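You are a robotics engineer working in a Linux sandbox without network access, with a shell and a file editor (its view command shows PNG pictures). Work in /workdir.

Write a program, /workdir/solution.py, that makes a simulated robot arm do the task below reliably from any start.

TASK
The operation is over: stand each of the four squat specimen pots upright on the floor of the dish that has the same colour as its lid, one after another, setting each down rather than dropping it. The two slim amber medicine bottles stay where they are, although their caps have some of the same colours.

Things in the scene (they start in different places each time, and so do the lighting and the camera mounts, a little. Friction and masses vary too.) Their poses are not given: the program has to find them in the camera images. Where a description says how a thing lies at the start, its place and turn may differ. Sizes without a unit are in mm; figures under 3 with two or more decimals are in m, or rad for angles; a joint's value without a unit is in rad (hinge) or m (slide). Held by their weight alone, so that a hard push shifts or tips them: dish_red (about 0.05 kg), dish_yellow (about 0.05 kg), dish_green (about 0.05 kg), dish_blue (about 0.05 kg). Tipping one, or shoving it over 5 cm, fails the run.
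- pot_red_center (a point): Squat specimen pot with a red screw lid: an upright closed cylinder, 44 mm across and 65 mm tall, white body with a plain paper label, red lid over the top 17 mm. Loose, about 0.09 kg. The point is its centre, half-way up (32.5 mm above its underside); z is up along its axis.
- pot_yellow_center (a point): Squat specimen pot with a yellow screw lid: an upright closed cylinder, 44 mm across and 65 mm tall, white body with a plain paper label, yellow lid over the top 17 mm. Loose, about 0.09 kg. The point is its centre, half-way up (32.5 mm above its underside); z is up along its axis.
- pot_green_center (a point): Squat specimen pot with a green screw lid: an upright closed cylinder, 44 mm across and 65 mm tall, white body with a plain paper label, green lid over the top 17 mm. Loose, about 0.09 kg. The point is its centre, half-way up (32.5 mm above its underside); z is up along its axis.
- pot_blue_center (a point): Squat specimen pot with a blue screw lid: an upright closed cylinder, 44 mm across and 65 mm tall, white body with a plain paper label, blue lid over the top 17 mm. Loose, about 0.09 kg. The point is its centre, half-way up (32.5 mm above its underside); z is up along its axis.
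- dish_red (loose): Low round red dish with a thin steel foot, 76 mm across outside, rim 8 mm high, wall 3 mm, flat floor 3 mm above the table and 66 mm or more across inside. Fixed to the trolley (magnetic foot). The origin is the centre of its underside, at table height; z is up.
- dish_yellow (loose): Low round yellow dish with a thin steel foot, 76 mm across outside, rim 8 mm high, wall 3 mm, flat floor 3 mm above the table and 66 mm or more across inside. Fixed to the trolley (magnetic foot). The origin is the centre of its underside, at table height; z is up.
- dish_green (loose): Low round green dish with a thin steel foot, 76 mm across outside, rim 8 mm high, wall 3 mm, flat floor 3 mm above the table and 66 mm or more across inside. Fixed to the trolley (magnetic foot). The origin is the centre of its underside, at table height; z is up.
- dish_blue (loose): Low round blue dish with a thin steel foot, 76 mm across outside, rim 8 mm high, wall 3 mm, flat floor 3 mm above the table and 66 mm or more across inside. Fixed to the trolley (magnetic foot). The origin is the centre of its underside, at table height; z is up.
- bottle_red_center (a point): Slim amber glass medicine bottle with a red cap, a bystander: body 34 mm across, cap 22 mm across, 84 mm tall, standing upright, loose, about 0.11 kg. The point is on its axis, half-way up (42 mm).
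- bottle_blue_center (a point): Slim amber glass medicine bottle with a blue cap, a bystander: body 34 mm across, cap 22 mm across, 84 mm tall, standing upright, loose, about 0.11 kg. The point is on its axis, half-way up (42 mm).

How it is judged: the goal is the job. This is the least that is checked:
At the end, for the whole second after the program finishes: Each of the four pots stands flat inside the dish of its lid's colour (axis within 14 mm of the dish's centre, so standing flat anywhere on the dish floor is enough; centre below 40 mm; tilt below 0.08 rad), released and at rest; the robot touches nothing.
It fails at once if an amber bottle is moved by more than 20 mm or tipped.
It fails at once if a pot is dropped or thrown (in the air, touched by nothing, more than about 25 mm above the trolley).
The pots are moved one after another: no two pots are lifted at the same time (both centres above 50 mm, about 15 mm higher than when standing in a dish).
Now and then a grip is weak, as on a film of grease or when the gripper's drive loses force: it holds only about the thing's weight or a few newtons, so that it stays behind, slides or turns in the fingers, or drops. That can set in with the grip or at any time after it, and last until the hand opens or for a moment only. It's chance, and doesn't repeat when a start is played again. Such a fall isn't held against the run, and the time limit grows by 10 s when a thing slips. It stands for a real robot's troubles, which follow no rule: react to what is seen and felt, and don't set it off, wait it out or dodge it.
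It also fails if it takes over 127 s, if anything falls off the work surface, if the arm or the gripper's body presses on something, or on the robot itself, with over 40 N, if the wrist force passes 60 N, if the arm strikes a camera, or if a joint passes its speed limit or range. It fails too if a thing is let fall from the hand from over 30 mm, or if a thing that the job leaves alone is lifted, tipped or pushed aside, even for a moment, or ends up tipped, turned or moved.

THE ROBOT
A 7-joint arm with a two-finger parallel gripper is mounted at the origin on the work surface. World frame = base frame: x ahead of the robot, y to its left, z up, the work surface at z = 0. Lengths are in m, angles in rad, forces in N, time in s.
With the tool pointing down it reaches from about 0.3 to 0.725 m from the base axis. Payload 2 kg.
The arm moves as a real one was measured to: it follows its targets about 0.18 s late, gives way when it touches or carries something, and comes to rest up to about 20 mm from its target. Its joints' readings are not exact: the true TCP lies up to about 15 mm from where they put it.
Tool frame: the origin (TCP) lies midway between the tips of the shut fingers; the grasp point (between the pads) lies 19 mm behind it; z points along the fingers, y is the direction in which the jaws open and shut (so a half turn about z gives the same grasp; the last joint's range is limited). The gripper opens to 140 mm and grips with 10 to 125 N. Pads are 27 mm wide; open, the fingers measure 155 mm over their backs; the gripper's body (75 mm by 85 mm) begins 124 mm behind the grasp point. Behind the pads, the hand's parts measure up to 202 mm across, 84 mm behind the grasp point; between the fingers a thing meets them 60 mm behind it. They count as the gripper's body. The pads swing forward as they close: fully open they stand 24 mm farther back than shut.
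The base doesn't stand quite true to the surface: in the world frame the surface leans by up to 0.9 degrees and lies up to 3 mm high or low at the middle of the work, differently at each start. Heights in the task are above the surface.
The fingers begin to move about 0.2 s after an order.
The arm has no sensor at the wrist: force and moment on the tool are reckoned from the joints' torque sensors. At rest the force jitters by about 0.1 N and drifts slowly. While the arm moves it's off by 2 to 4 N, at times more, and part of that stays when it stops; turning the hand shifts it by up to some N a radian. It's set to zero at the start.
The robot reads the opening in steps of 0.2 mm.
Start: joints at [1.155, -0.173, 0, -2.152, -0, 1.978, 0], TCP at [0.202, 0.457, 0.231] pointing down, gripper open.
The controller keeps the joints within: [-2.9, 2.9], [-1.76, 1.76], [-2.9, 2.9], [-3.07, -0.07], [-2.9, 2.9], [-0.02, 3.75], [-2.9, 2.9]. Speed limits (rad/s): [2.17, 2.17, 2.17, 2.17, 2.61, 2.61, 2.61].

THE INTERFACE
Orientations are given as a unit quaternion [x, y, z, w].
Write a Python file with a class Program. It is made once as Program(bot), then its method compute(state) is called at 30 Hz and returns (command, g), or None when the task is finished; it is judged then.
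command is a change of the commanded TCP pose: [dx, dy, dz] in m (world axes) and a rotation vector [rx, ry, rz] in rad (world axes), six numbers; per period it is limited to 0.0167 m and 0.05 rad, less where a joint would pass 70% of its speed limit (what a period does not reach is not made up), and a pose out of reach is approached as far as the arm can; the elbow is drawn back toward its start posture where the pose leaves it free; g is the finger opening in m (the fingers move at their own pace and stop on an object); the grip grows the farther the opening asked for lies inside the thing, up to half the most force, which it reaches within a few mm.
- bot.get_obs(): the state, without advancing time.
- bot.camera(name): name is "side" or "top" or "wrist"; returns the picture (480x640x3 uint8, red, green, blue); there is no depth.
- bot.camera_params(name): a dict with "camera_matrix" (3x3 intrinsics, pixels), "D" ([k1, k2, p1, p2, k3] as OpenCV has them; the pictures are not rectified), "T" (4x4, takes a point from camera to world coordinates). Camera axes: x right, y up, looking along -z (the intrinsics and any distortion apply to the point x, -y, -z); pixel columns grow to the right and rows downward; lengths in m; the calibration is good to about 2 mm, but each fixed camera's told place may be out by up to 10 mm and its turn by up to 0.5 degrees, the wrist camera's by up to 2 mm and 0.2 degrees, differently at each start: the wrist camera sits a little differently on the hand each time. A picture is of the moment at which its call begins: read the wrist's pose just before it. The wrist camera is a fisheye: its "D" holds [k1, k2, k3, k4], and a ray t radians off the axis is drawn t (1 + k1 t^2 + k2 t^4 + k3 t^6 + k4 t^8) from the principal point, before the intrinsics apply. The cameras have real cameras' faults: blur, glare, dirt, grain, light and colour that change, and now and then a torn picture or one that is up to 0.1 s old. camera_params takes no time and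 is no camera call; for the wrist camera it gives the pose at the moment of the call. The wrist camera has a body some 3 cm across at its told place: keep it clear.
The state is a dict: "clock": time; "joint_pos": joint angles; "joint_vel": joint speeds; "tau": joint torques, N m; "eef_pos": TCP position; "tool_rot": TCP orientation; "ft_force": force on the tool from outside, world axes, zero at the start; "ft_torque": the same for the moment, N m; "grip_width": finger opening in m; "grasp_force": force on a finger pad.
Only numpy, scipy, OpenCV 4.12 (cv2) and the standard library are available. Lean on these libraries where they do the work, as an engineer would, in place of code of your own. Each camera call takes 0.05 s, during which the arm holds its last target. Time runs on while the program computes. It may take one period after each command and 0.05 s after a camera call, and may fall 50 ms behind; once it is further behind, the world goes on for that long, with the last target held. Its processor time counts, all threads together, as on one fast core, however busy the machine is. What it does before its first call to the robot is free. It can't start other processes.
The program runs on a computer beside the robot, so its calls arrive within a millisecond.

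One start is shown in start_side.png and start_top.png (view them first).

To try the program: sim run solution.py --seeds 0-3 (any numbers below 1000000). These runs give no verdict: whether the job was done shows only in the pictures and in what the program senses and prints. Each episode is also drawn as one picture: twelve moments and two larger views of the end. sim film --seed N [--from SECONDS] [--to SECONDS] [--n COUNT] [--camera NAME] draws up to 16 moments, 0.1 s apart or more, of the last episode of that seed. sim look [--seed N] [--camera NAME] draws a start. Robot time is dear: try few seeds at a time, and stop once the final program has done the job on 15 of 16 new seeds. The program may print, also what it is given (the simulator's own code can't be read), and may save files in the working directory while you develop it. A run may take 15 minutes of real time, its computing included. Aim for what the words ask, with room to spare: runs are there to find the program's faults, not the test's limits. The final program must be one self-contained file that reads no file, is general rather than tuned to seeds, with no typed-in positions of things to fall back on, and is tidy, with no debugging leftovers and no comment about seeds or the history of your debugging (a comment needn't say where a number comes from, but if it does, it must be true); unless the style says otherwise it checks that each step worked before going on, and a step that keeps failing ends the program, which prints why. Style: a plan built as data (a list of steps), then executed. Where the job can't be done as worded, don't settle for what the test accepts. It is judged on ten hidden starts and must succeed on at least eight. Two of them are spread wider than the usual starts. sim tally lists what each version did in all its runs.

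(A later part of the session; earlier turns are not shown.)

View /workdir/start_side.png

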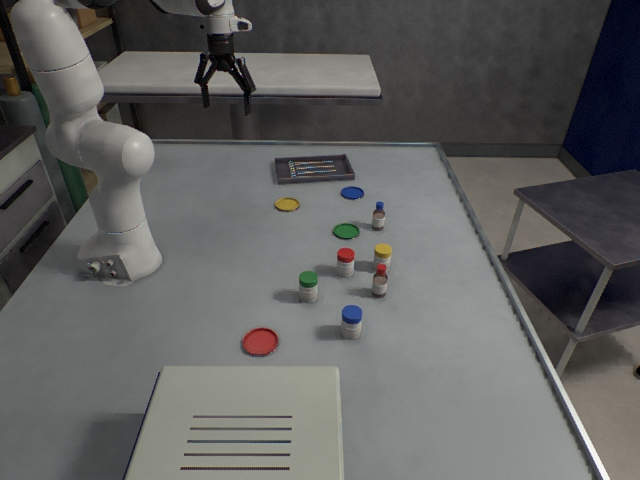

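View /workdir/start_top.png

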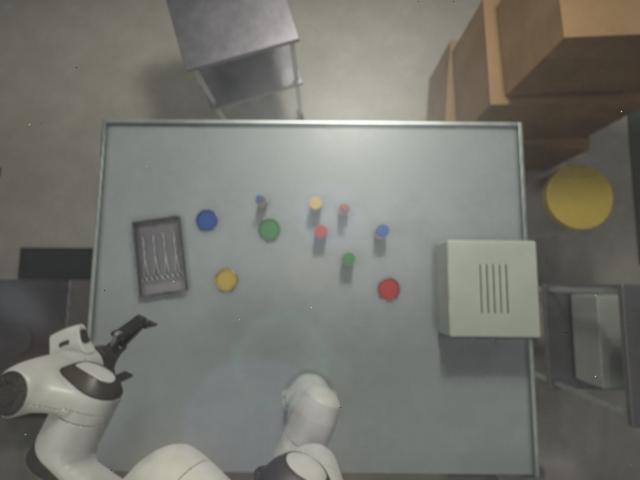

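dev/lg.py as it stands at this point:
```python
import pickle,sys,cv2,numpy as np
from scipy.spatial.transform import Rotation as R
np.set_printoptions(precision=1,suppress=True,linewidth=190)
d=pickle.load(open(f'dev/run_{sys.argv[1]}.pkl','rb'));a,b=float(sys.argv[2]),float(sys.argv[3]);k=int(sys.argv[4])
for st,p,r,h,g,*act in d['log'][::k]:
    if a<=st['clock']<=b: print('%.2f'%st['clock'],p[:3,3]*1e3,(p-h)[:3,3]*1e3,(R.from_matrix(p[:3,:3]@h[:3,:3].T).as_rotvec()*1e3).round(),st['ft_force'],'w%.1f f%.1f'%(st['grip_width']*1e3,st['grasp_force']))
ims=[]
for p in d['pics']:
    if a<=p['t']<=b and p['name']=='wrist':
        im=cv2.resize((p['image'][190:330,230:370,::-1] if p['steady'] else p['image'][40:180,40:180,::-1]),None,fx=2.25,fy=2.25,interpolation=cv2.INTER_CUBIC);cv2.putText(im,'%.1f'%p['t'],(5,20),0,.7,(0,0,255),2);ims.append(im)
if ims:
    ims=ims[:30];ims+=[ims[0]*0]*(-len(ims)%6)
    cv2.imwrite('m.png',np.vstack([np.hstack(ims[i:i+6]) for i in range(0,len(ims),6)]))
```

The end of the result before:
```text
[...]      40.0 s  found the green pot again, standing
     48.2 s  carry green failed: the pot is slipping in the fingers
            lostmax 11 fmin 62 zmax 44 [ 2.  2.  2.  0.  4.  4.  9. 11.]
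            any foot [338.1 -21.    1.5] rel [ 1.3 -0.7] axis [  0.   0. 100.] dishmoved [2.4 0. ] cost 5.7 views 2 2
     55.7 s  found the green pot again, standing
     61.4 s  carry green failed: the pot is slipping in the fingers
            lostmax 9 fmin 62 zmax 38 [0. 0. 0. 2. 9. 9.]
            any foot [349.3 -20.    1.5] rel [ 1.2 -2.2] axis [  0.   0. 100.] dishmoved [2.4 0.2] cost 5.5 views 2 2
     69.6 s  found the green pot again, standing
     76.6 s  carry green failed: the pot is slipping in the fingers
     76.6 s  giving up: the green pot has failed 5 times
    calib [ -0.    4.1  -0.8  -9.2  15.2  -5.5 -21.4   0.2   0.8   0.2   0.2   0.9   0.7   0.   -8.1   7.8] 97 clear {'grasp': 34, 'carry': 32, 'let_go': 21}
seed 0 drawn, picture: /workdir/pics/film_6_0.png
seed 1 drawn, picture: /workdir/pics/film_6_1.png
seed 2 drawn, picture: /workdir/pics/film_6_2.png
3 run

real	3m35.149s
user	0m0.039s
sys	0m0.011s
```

```bash
cd /workdir; python3 dev/lg.py 93494 10.5 15 3 | cut -c1-110; echo;  python3 dev/lg.py 12612 10 20 3| cut -c1-110;echo; python3 dev/lg.py 20070 13.5 16.4 300
```

View /workdir/m.png

```text
10.55 [ 600.1 -268.6  121.7] [ 2.2 -0.8 -3.3] [-8. -6.  5.] [ -0.1 -12.9  -1. ] w72.0 f0.0
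10.65 [ 603.2 -270.6  128.4] [ 5.4 -2.8  3.4] [-10. -14.   4.] [  1.7 -14.2  -0.6] w72.0 f0.0
10.75 [ 604.6 -271.2  133. ] [ 6.7 -3.4  8. ] [-10. -19.   3.] [  0.  -13.2  -0.4] w72.0 f0.0
10.85 [ 605.  -270.9  134.5] [ 7.1 -3.1  9.5] [ -9. -21.   3.] [  0.1 -12.9   0.2] w72.0 f0.0
10.95 [ 605.1 -270.3  134.5] [ 7.2 -2.5  9.5] [ -7. -21.   4.] [  0.5 -13.   -1.1] w72.0 f0.0
11.05 [ 605.3 -269.7  134.4] [ 7.4 -1.9  9.4] [ -6. -21.   4.] [  0.9 -13.5  -1.3] w72.0 f0.0
11.15 [ 605.4 -269.3  134.3] [ 7.6 -1.5  9.3] [ -4. -22.   4.] [ -0.  -13.9  -1.8] w72.0 f0.0
11.25 [ 605.5 -269.   134.2] [ 7.7 -1.2  9.2] [ -3. -22.   4.] [ -0.4 -14.2  -2.1] w72.0 f0.0
11.35 [ 605.6 -268.7  134.1] [ 7.8 -0.9  9.1] [ -2. -23.   4.] [ -1.  -13.9  -2.4] w72.0 f0.0
11.45 [ 605.7 -268.5  134. ] [ 7.9 -0.7  9. ] [ -1. -23.   4.] [ -0.6 -14.1  -2.3] w72.0 f0.0
11.75 [ 605.5 -267.8  132.6] [ 0.2 -0.1  1.3] [ 0. -1.  0.] [  0.1 -14.   -1.6] w72.0 f0.0
11.85 [ 605.7 -267.6  132.6] [ 1.5 -0.4  7.1] [ 1. -5.  1.] [  0.1 -14.3  -1.6] w72.0 f0.0
11.95 [ 604.6 -266.   130.3] [ 2.   0.5 13.4] [ 4. -7.  4.] [  3.2 -14.2   0.8] w72.0 f0.0
12.05 [ 599.5 -263.4  120.1] [-1.5  2.3 12.5] [9. 2. 6.] [  0.9 -13.3   0.3] w72.0 f0.0
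12.15 [ 594.7 -262.6  105.6] [-4.8  2.5  5.9] [10. 11.  6.] [  2.8 -13.8  -0.6] w72.0 f0.0
12.25 [ 591.6 -262.1   91.7] [-7.1  2.6 -3.7] [10. 19.  5.] [ -0.2 -12.2   0.2] w72.0 f0.0
12.35 [ 590.9 -261.    81.9] [ -7.8   3.6 -13.1] [10. 23.  4.] [ -0.7 -12.4  -0.6] w72.0 f0.0
12.45 [ 598.1 -262.7   83.8] [ -0.5   2.  -11.2] [2. 5. 2.] [  0.  -12.9  -3.3] w72.0 f0.0
12.55 [ 606.6 -265.    95. ] [ 7.9 -0.4 -0. ] [ -6. -17.   3.] [  1.5 -12.9  -0.4] w72.0 f0.0
12.65 [ 609.5 -266.   104.7] [10.9 -1.4  9.7] [ -9. -29.   3.] [  1.6 -13.1  -0.2] w72.0 f0.0
12.75 [ 603.1 -264.4  104. ] [4.5 0.3 9. ] [ -2. -14.   2.] [  2.3 -12.8   3.3] w72.0 f0.0
12.85 [ 590.4 -261.1   90.8] [-8.3  3.5 -4.2] [ 9. 17.  1.] [  0.8 -13.6   1.2] w72.0 f0.0
12.95 [ 583.7 -259.6   77.3] [-14.9   5.1 -17.7] [15. 37.  2.] [  1.1 -14.9  -1.8] w72.0 f0.0
13.05 [ 592.  -262.2   76.6] [ -6.6   2.4 -18.4] [ 6. 17.  3.] [  0.1 -12.8  -3.3] w72.0 f0.0
13.15 [ 605.3 -265.7   89.5] [ 6.6 -1.1 -5.5] [ -6. -13.   3.] [  2.  -12.5  -2.5] w72.0 f0.0
13.25 [ 613.4 -267.7  105.2] [14.7 -3.1 10.2] [-13. -33.   4.] [  0.6 -14.   -1.7] w72.0 f0.0
13.35 [ 609.7 -266.7  112.8] [11.  -2.1 17.8] [ -9. -28.   3.] [  1.4 -13.4   2.3] w72.0 f0.0
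13.45 [ 597.9 -264.   106. ] [-0.7  0.7 11. ] [ 3. -1. -1.] [  0.7 -13.    2.3] w72.0 f0.0
13.55 [ 586.1 -261.7   90. ] [-12.5   2.9  -5. ] [13. 28. -2.] [  0.7 -13.7  -1.4] w72.0 f0.0
13.65 [ 584.  -261.1   77.4] [-14.6   3.5 -17.6] [14. 37. -0.] [ -0.4 -15.3  -3.8] w72.0 f0.0
13.75 [ 594.3 -262.9   78.2] [ -4.4   1.7 -16.8] [ 4. 13.  2.] [  1.  -12.7  -4. ] w72.0 f0.0
13.85 [ 607.9 -265.7   92.3] [ 9.2 -1.1 -2.7] [ -7. -18.   3.] [  0.5 -11.9   0.7] w72.0 f0.0
13.95 [ 614.  -267.6  107.7] [15.4 -3.  12.7] [-14. -36.   4.] [ -0.1 -13.    0.9] w72.0 f0.0
14.05 [ 607.6 -266.5  113.1] [ 9.  -1.9 18.1] [ -8. -24.   1.] [  2.4 -12.6   2.1] w72.0 f0.0
14.15 [ 595.3 -264.2  103.8] [-3.4  0.5  8.8] [ 4.  4. -3.] [  1.7 -13.4   1. ] w72.0 f0.0
14.25 [ 584.9 -262.    87.8] [-13.8   2.6  -7.2] [13. 31. -4.] [  1.5 -12.9  -0.6] w72.0 f0.0
14.35 [ 585.  -261.2   76.8] [-13.6   3.4 -18.2] [13. 34. -1.] [  0.7 -13.1  -3.2] w72.0 f0.0
14.45 [ 596.3 -263.    79.8] [ -2.4   1.6 -15.2] [3. 8. 3.] [ -0.6 -13.1  -3.4] w72.0 f0.0
14.55 [ 609.7 -266.5   95.1] [11.  -1.9  0.1] [ -9. -23.   6.] [  0.3 -13.9  -2. ] w72.0 f0.0
14.65 [ 614.4 -268.7  110.2] [15.7 -4.  15.2] [-15. -38.   4.] [  3.1 -13.   -1.1] w72.0 f0.0
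14.75 [ 606.8 -267.2  114.1] [ 8.2 -2.6 19.1] [ -8. -23.   1.] [  2.3 -14.2   1.3] w72.0 f0.0
14.85 [ 594.  -263.9  103.1] [-4.2  1.1 -5. ] [ 4. 10. -1.] [  2.  -14.2   0.3] w72.0 f0.0
14.95 [ 585.3 -260.9   88.2] [-12.9   4.1 -19.8] [13. 33. -2.] [ -0.9 -12.6  -3.7] w72.0 f0.0

10.07 [ 491.1 -274.8  119.4] [-0.3  1.2 -5.6] [ 2. -1. -0.] [-7.7  6.8  0.1] w72.0 f0.0
10.37 [ 491.3 -274.7  120.2] [-0.1  0.1  1.4] [ 0. -0.  0.] [-7.   6.4  0.2] w72.0 f0.0
10.47 [ 491.4 -274.4  120.1] [-0.4  0.7  7.2] [ 1. -1.  1.] [-6.6  6.8  1. ] w72.0 f0.0
10.57 [ 489.9 -272.2  116.5] [-2.5  3.3 11.6] [5. 4. 4.] [-6.3  7.1  1.5] w72.0 f0.0
10.67 [ 486.3 -269.3  106.2] [-6.7  6.5  8.2] [11. 14.  6.] [-6.3  7.7  1.3] w72.0 f0.0
10.77 [ 483.9 -268.7   93.7] [-9.2  7.3 -1.3] [12. 20.  7.] [-7.6  7.6  0.2] w72.0 f0.0
10.87 [ 486.6 -271.6   86.2] [-6.6  4.4 -8.8] [ 7. 16.  4.] [-5.7  8.3  0.3] w72.0 f0.0
10.97 [ 491.7 -275.1   86.1] [-1.5  0.9 -8.9] [-0.  2.  3.] [-7.7  9.1 -0.7] w72.0 f0.0
11.07 [ 497.5 -277.7   92.2] [ 4.4 -1.7 -2.8] [ -6. -10.   3.] [-6.4  7.6 -1.5] w72.0 f0.0
11.17 [ 502.2 -279.1   99.4] [ 9.1 -3.1  4.4] [-10. -23.   5.] [-6.   6.4  1.2] w72.0 f0.0
11.27 [ 500.1 -277.   101.7] [ 6.9 -1.   6.7] [ -6. -18.   5.] [-5.8  6.3  0.7] w72.0 f0.0
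11.37 [ 489.4 -271.6   94.3] [-4.2  2.  -2.8] [ 5. 10. -1.] [-4.3  7.3  3. ] w72.0 f0.0
11.47 [ 480.2 -267.6   83.5] [-13.4   6.2 -10.2] [16. 31. -2.] [-6.5  7.  -1.3] w72.0 f0.0
11.57 [ 485.9 -269.3   84.6] [-7.6  4.6 -3.3] [10. 17.  0.] [-6.6  7.9 -2.3] w72.0 f0.0
11.67 [ 497.6 -273.4   92.6] [ 4.2  0.7 12.4] [ -4. -10.   4.] [-7.   5.9  0.1] w72.0 f0.0
11.77 [ 500.2 -274.    93.8] [ 6.7  0.5 22.5] [ -6. -16.   5.] [-6.3  8.1  0.3] w72.0 f0.0
11.87 [ 493.2 -271.6   82.8] [-0.2  3.1 21.2] [3. 0. 4.] [-6.   6.4  1.3] w72.0 f0.0
11.97 [ 485.2 -269.6   64.8] [-8.1  5.4 12.9] [11. 17.  2.] [-5.8  6.7  0.9] w72.0 f0.0
12.07 [ 481.  -268.6   47.6] [-12.2   6.7   5.2] [14. 27.  1.] [-6.6  6.3  1. ] w72.0 f0.0
12.17 [ 483.5 -269.6   36.8] [-9.8  6.   2.9] [10. 23.  3.] [-6.6  8.2 -1.8] w72.0 f0.0
12.27 [ 489.8 -271.9   32.5] [-3.4  3.8  5.7] [2. 8. 5.] [-7.4  7.7  0.9] w72.0 f0.0
12.37 [ 493.8 -273.7   30.2] [0.7 2.2 8.5] [-3. -2.  6.] [-7.8  7.4  0.5] w72.0 f0.0
12.47 [ 495.2 -275.3   27. ] [2.  0.7 7.9] [-5. -6.  5.] [-7.   8.3  2.9] w72.0 f0.0
12.57 [ 494.6 -276.2   22.4] [ 1.5 -0.2  3.4] [-5. -5.  4.] [-6.9  8.5  2.4] w72.0 f0.0
12.67 [ 493.  -275.9   17.6] [-0.1  0.1 -1.4] [-2.  0.  3.] [-7.2  8.8  2.6] w72.0 f0.0
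12.77 [ 491.6 -274.6   14.2] [-1.5  1.4 -4.8] [1. 5. 3.] [-8.   7.4  1. ] w72.0 f0.0
12.87 [ 491.3 -273.7   13. ] [-1.8  2.3 -6. ] [2. 7. 4.] [-6.5  7.5  0.3] w58.0 f0.0
12.97 [ 492.4 -273.8   13.9] [-0.8  2.2 -5.1] [2. 5. 5.] [-5.9  7.7  0.6] w42.2 f61.6
13.07 [ 492.2 -273.6   13.4] [-0.9  2.4 -5.6] [3. 5. 5.] [-7.8  7.7  6.4] w42.2 f61.9
13.37 [ 492.3 -273.5   13.3] [ 0.   0.1 -2.8] [ 0. -0.  0.] [-6.9  6.5  3.3] w42.2 f61.6
13.52 [ 492.8 -272.8   13.5] [ 0.6  0.8 -9.2] [ 1. -1.  1.] [-6.5  7.6  0. ] w42.2 f61.6
13.67 [ 495.4 -272.6   17.3] [  3.2   0.9 -13.1] [-2. -7.  3.] [-6.   8.3 -2.1] w42.2 f61.6
13.82 [ 499.9 -275.4   28.5] [ 7.7 -1.8 -7.5] [ -8. -18.   5.] [-5.4  7.6 -2.8] w42.2 f61.6
13.97 [ 501.2 -276.6   39.4] [ 8.9 -3.1  2.1] [-10. -22.   5.] [-7.4  8.7 -1.5] w42.2 f61.6
14.12 [ 496.5 -274.5   41.1] [ 4.3 -1.   3.8] [ -3. -12.   4.] [-5.1  7.1 -0.2] w42.2 f61.6
14.27 [ 486.7 -269.    32.9] [-5.9  1.9 -4.4] [ 9. 16.  0.] [-6.6  7.3 -1. ] w42.2 f61.6
14.42 [ 483.8 -265.5   28. ] [-9.3 -2.3 -9.4] [12. 21.  3.] [-7.3  7.  -2.2] w42.2 f61.6
14.57 [ 493.8 -264.2   33. ] [  0.  -12.8  -4.3] [ 2. -1.  8.] [-6.7  6.8 -1.8] w42.2 f61.6
14.72 [ 497.  -254.7   35. ] [  3.  -18.6  -2.3] [ 3. -3. 12.] [-5.3  5.3  0.2] w42.2 f61.6
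14.87 [ 495.2 -238.9   32.4] [  0.8 -20.9  -4.9] [ 6.  5. 14.] [-7.4  7.  -2.2] w42.2 f61.6
15.02 [ 496.4 -221.9   32. ] [  0.6 -23.8  -5.4] [ 5.  6. 15.] [-6.3  4.6 -1.3] w42.2 f61.6
15.17 [ 497.9 -202.8   32.7] [ -1.5 -25.6  -4.7] [ 4.  5. 15.] [-6.5  5.7 -1.5] w42.2 f61.6
15.32 [ 500.  -181.7   33.3] [ -2.9 -26.   -4. ] [ 4.  4. 16.] [-5.6  5.7 -2.2] w42.2 f61.6
15.47 [ 503.1 -159.9   33.6] [ -1.4 -25.6  -3.8] [ 4.  4. 16.] [-7.3  4.6 -2. ] w42.2 f61.6
15.62 [ 505.5 -138.    33.3] [ -2.3 -23.9  -4. ] [ 4.  5. 16.] [-8.2  5.6 -2. ] w42.2 f61.6
15.77 [ 507.  -116.9   33.1] [ -8.7 -19.8  -4.2] [ 4.  6. 16.] [-7.1  7.6 -2.4] w42.2 f61.6
15.92 [509.9 -97.6  33. ] [-15.5 -13.5  -4.4] [ 5.  7. 17.] [-6.8  7.5 -1.4] w42.2 f61.6
16.07 [514.4 -82.1  33.6] [-20.   -7.5  -3.7] [ 4.  5. 17.] [-7.8  6.4 -0.9] w42.2 f61.6
16.22 [523.4 -71.4  34.2] [-17.6  -3.1  -3.2] [ 4.  2. 17.] [-7.7  7.1  0.5] w42.2 f61.6
16.37 [532.1 -64.3  32.9] [-12.2   1.   -4.4] [ 4.  3. 15.] [-7.6  5.6 -0.7] w42.2 f61.6
16.52 [537.7 -61.4  31.2] [-6.8  3.7 -6.1] [ 5.  4. 12.] [-7.8  7.8 -0.5] w42.2 f61.6
16.67 [540.3 -61.6  30.6] [-4.2  3.4 -6.7] [5. 4. 8.] [-9.1  8.1 -0.4] w42.2 f61.6
16.82 [545.3 -63.2  34.1] [ 0.7  1.8 -3.2] [ 4. -5.  5.] [-8.5  7.4 -2.2] w42.2 f61.6
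16.97 [552.2 -64.9  40.2] [7.7 0.1 2.9] [  2. -18.   4.] [-7.9  6.8 -1.2] w42.2 f61.6
17.12 [548.9 -64.5  40.3] [4.4 0.6 3. ] [  3. -10.   4.] [-5.6  7.7 -0.1] w42.2 f61.6
17.22 [539.2 -63.1  34.8] [-5.3  2.  -0.5] [ 5. 12.  5.] [-5.9  7.6  0.2] w42.2 f61.6
17.32 [531.5 -61.9  27.9] [-13.    3.1  -5.4] [ 7. 28.  5.] [-6.3  7.5 -2.9] w42.2 f61.6
17.42 [534.3 -62.4  25.6] [-10.3   2.7  -5.7] [ 6. 21.  4.] [-7.   7.8 -1.7] w42.2 f61.6
17.52 [542.4 -63.8  28.5] [-2.1  1.2 -0.9] [3. 1. 3.] [-7.4  6.6 -1.9] w42.2 f61.6
17.62 [548.1 -64.8  31.8] [3.6 0.3 4.4] [  1. -11.   3.] [-6.5  8.3 -0.9] w42.2 f61.6
17.72 [546.8 -64.5  30.3] [2.2 0.6 4.9] [ 1. -6.  3.] [-6.2  9.3 -0.1] w42.2 f61.6
17.82 [540.8 -63.3  23. ] [-3.7  1.8 -0.4] [ 3. 10.  4.] [-5.6  7.5  0.1] w42.2 f61.6
17.92 [536.7 -62.6  16.6] [-7.8  2.5 -4.7] [ 5. 20.  4.] [-3.8  7.6  0.8] w42.2 f61.7
18.02 [542.4 -63.6  18.3] [-2.1  1.5 -1.1] [2. 5. 4.] [-8.8  7.8 -1.9] w42.2 f61.7
18.12 [550.  -65.1  21.5] [ 5.4 -0.   4.1] [ -0. -14.   3.] [-5.1  5.6  0. ] w42.2 f61.7
18.22 [549.2 -65.3  20.7] [ 4.7 -0.3  5.3] [ -0. -12.   3.] [-6.   4.9  1.7] w42.2 f61.7
18.32 [542.4 -64.2  15.9] [-0.5  0.2  0.2] [-0.  1.  0.] [-9.   5.8 22.3] w42.2 f64.1
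18.42 [542.6 -64.2  16.1] [-0.3  0.2  0.4] [-0.  1.  1.] [-5.7  5.9  6.8] w42.2 f62.6
18.52 [542.7 -64.2  16.2] [-0.2  0.2  0.5] [-1.  0.  1.] [-6.7  6.1  5.8] w42.2 f62.5
18.62 [542.7 -64.2  16.2] [-0.2  0.2  0.5] [-1.  0.  1.] [-6.6  6.2  5.7] w42.2 f62.5
18.72 [542.4 -64.   15.7] [-0.5  0.5 -0. ] [-1.  1.  1.] [-6.1  6.   0.4] w56.4 f0.0
18.82 [542.  -63.3  14.9] [-0.8  1.2 -0.8] [-1.  3.  2.] [-5.9  6.5 -0.2] w72.0 f0.0
18.92 [541.9 -62.8  14.6] [-1.   1.6 -1.1] [-1.  3.  3.] [-5.8  5.6  0.8] w72.0 f0.0
19.02 [541.8 -62.8  14.5] [-0.  -0.  -3.1] [-0.  0.  0.] [-5.8  5.2  0.7] w72.0 f0.0
19.12 [541.9 -62.5  14.6] [  0.    0.3 -11.5] [-1.  0.  1.] [-6.1  5.2  0.4] w72.0 f0.0
19.22 [543.5 -61.7  16.7] [  1.6   1.1 -21.7] [-1. -4.  3.] [-6.8  6.4 -1.5] w72.0 f0.0
19.32 [548.2 -61.9  25.3] [  6.4   0.9 -28.2] [ -3. -14.   4.] [-6.8  8.6 -1.7] w72.0 f0.0
19.42 [552.2 -62.9  39.4] [ 10.3  -0.1 -30.4] [ -5. -20.   4.] [-7.4  7.6 -2.1] w72.0 f0.0
19.52 [554.1 -63.9  56.5] [ 12.2  -1.1 -29.6] [ -7. -23.   3.] [-6.3  7.4 -1.5] w72.0 f0.0
19.62 [554.4 -64.5  74.8] [ 12.6  -1.7 -26.4] [-10. -24.   3.] [-6.6  7.2 -0.6] w72.0 f0.0
19.72 [554.  -64.7  92.6] [ 12.1  -1.9 -20.9] [-11. -25.   3.] [-7.2  8.1 -2.2] w72.0 f0.0
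19.82 [553.2 -64.6 108.9] [ 11.3  -1.8 -13. ] [-13. -26.   3.] [-6.6  7.3 -0.8] w72.0 f0.0
19.92 [552.4 -64.8 122.6] [10.5 -2.  -2.4] [-13. -27.   2.] [-6.4  7.5  0.4] w72.0 f0.0
```

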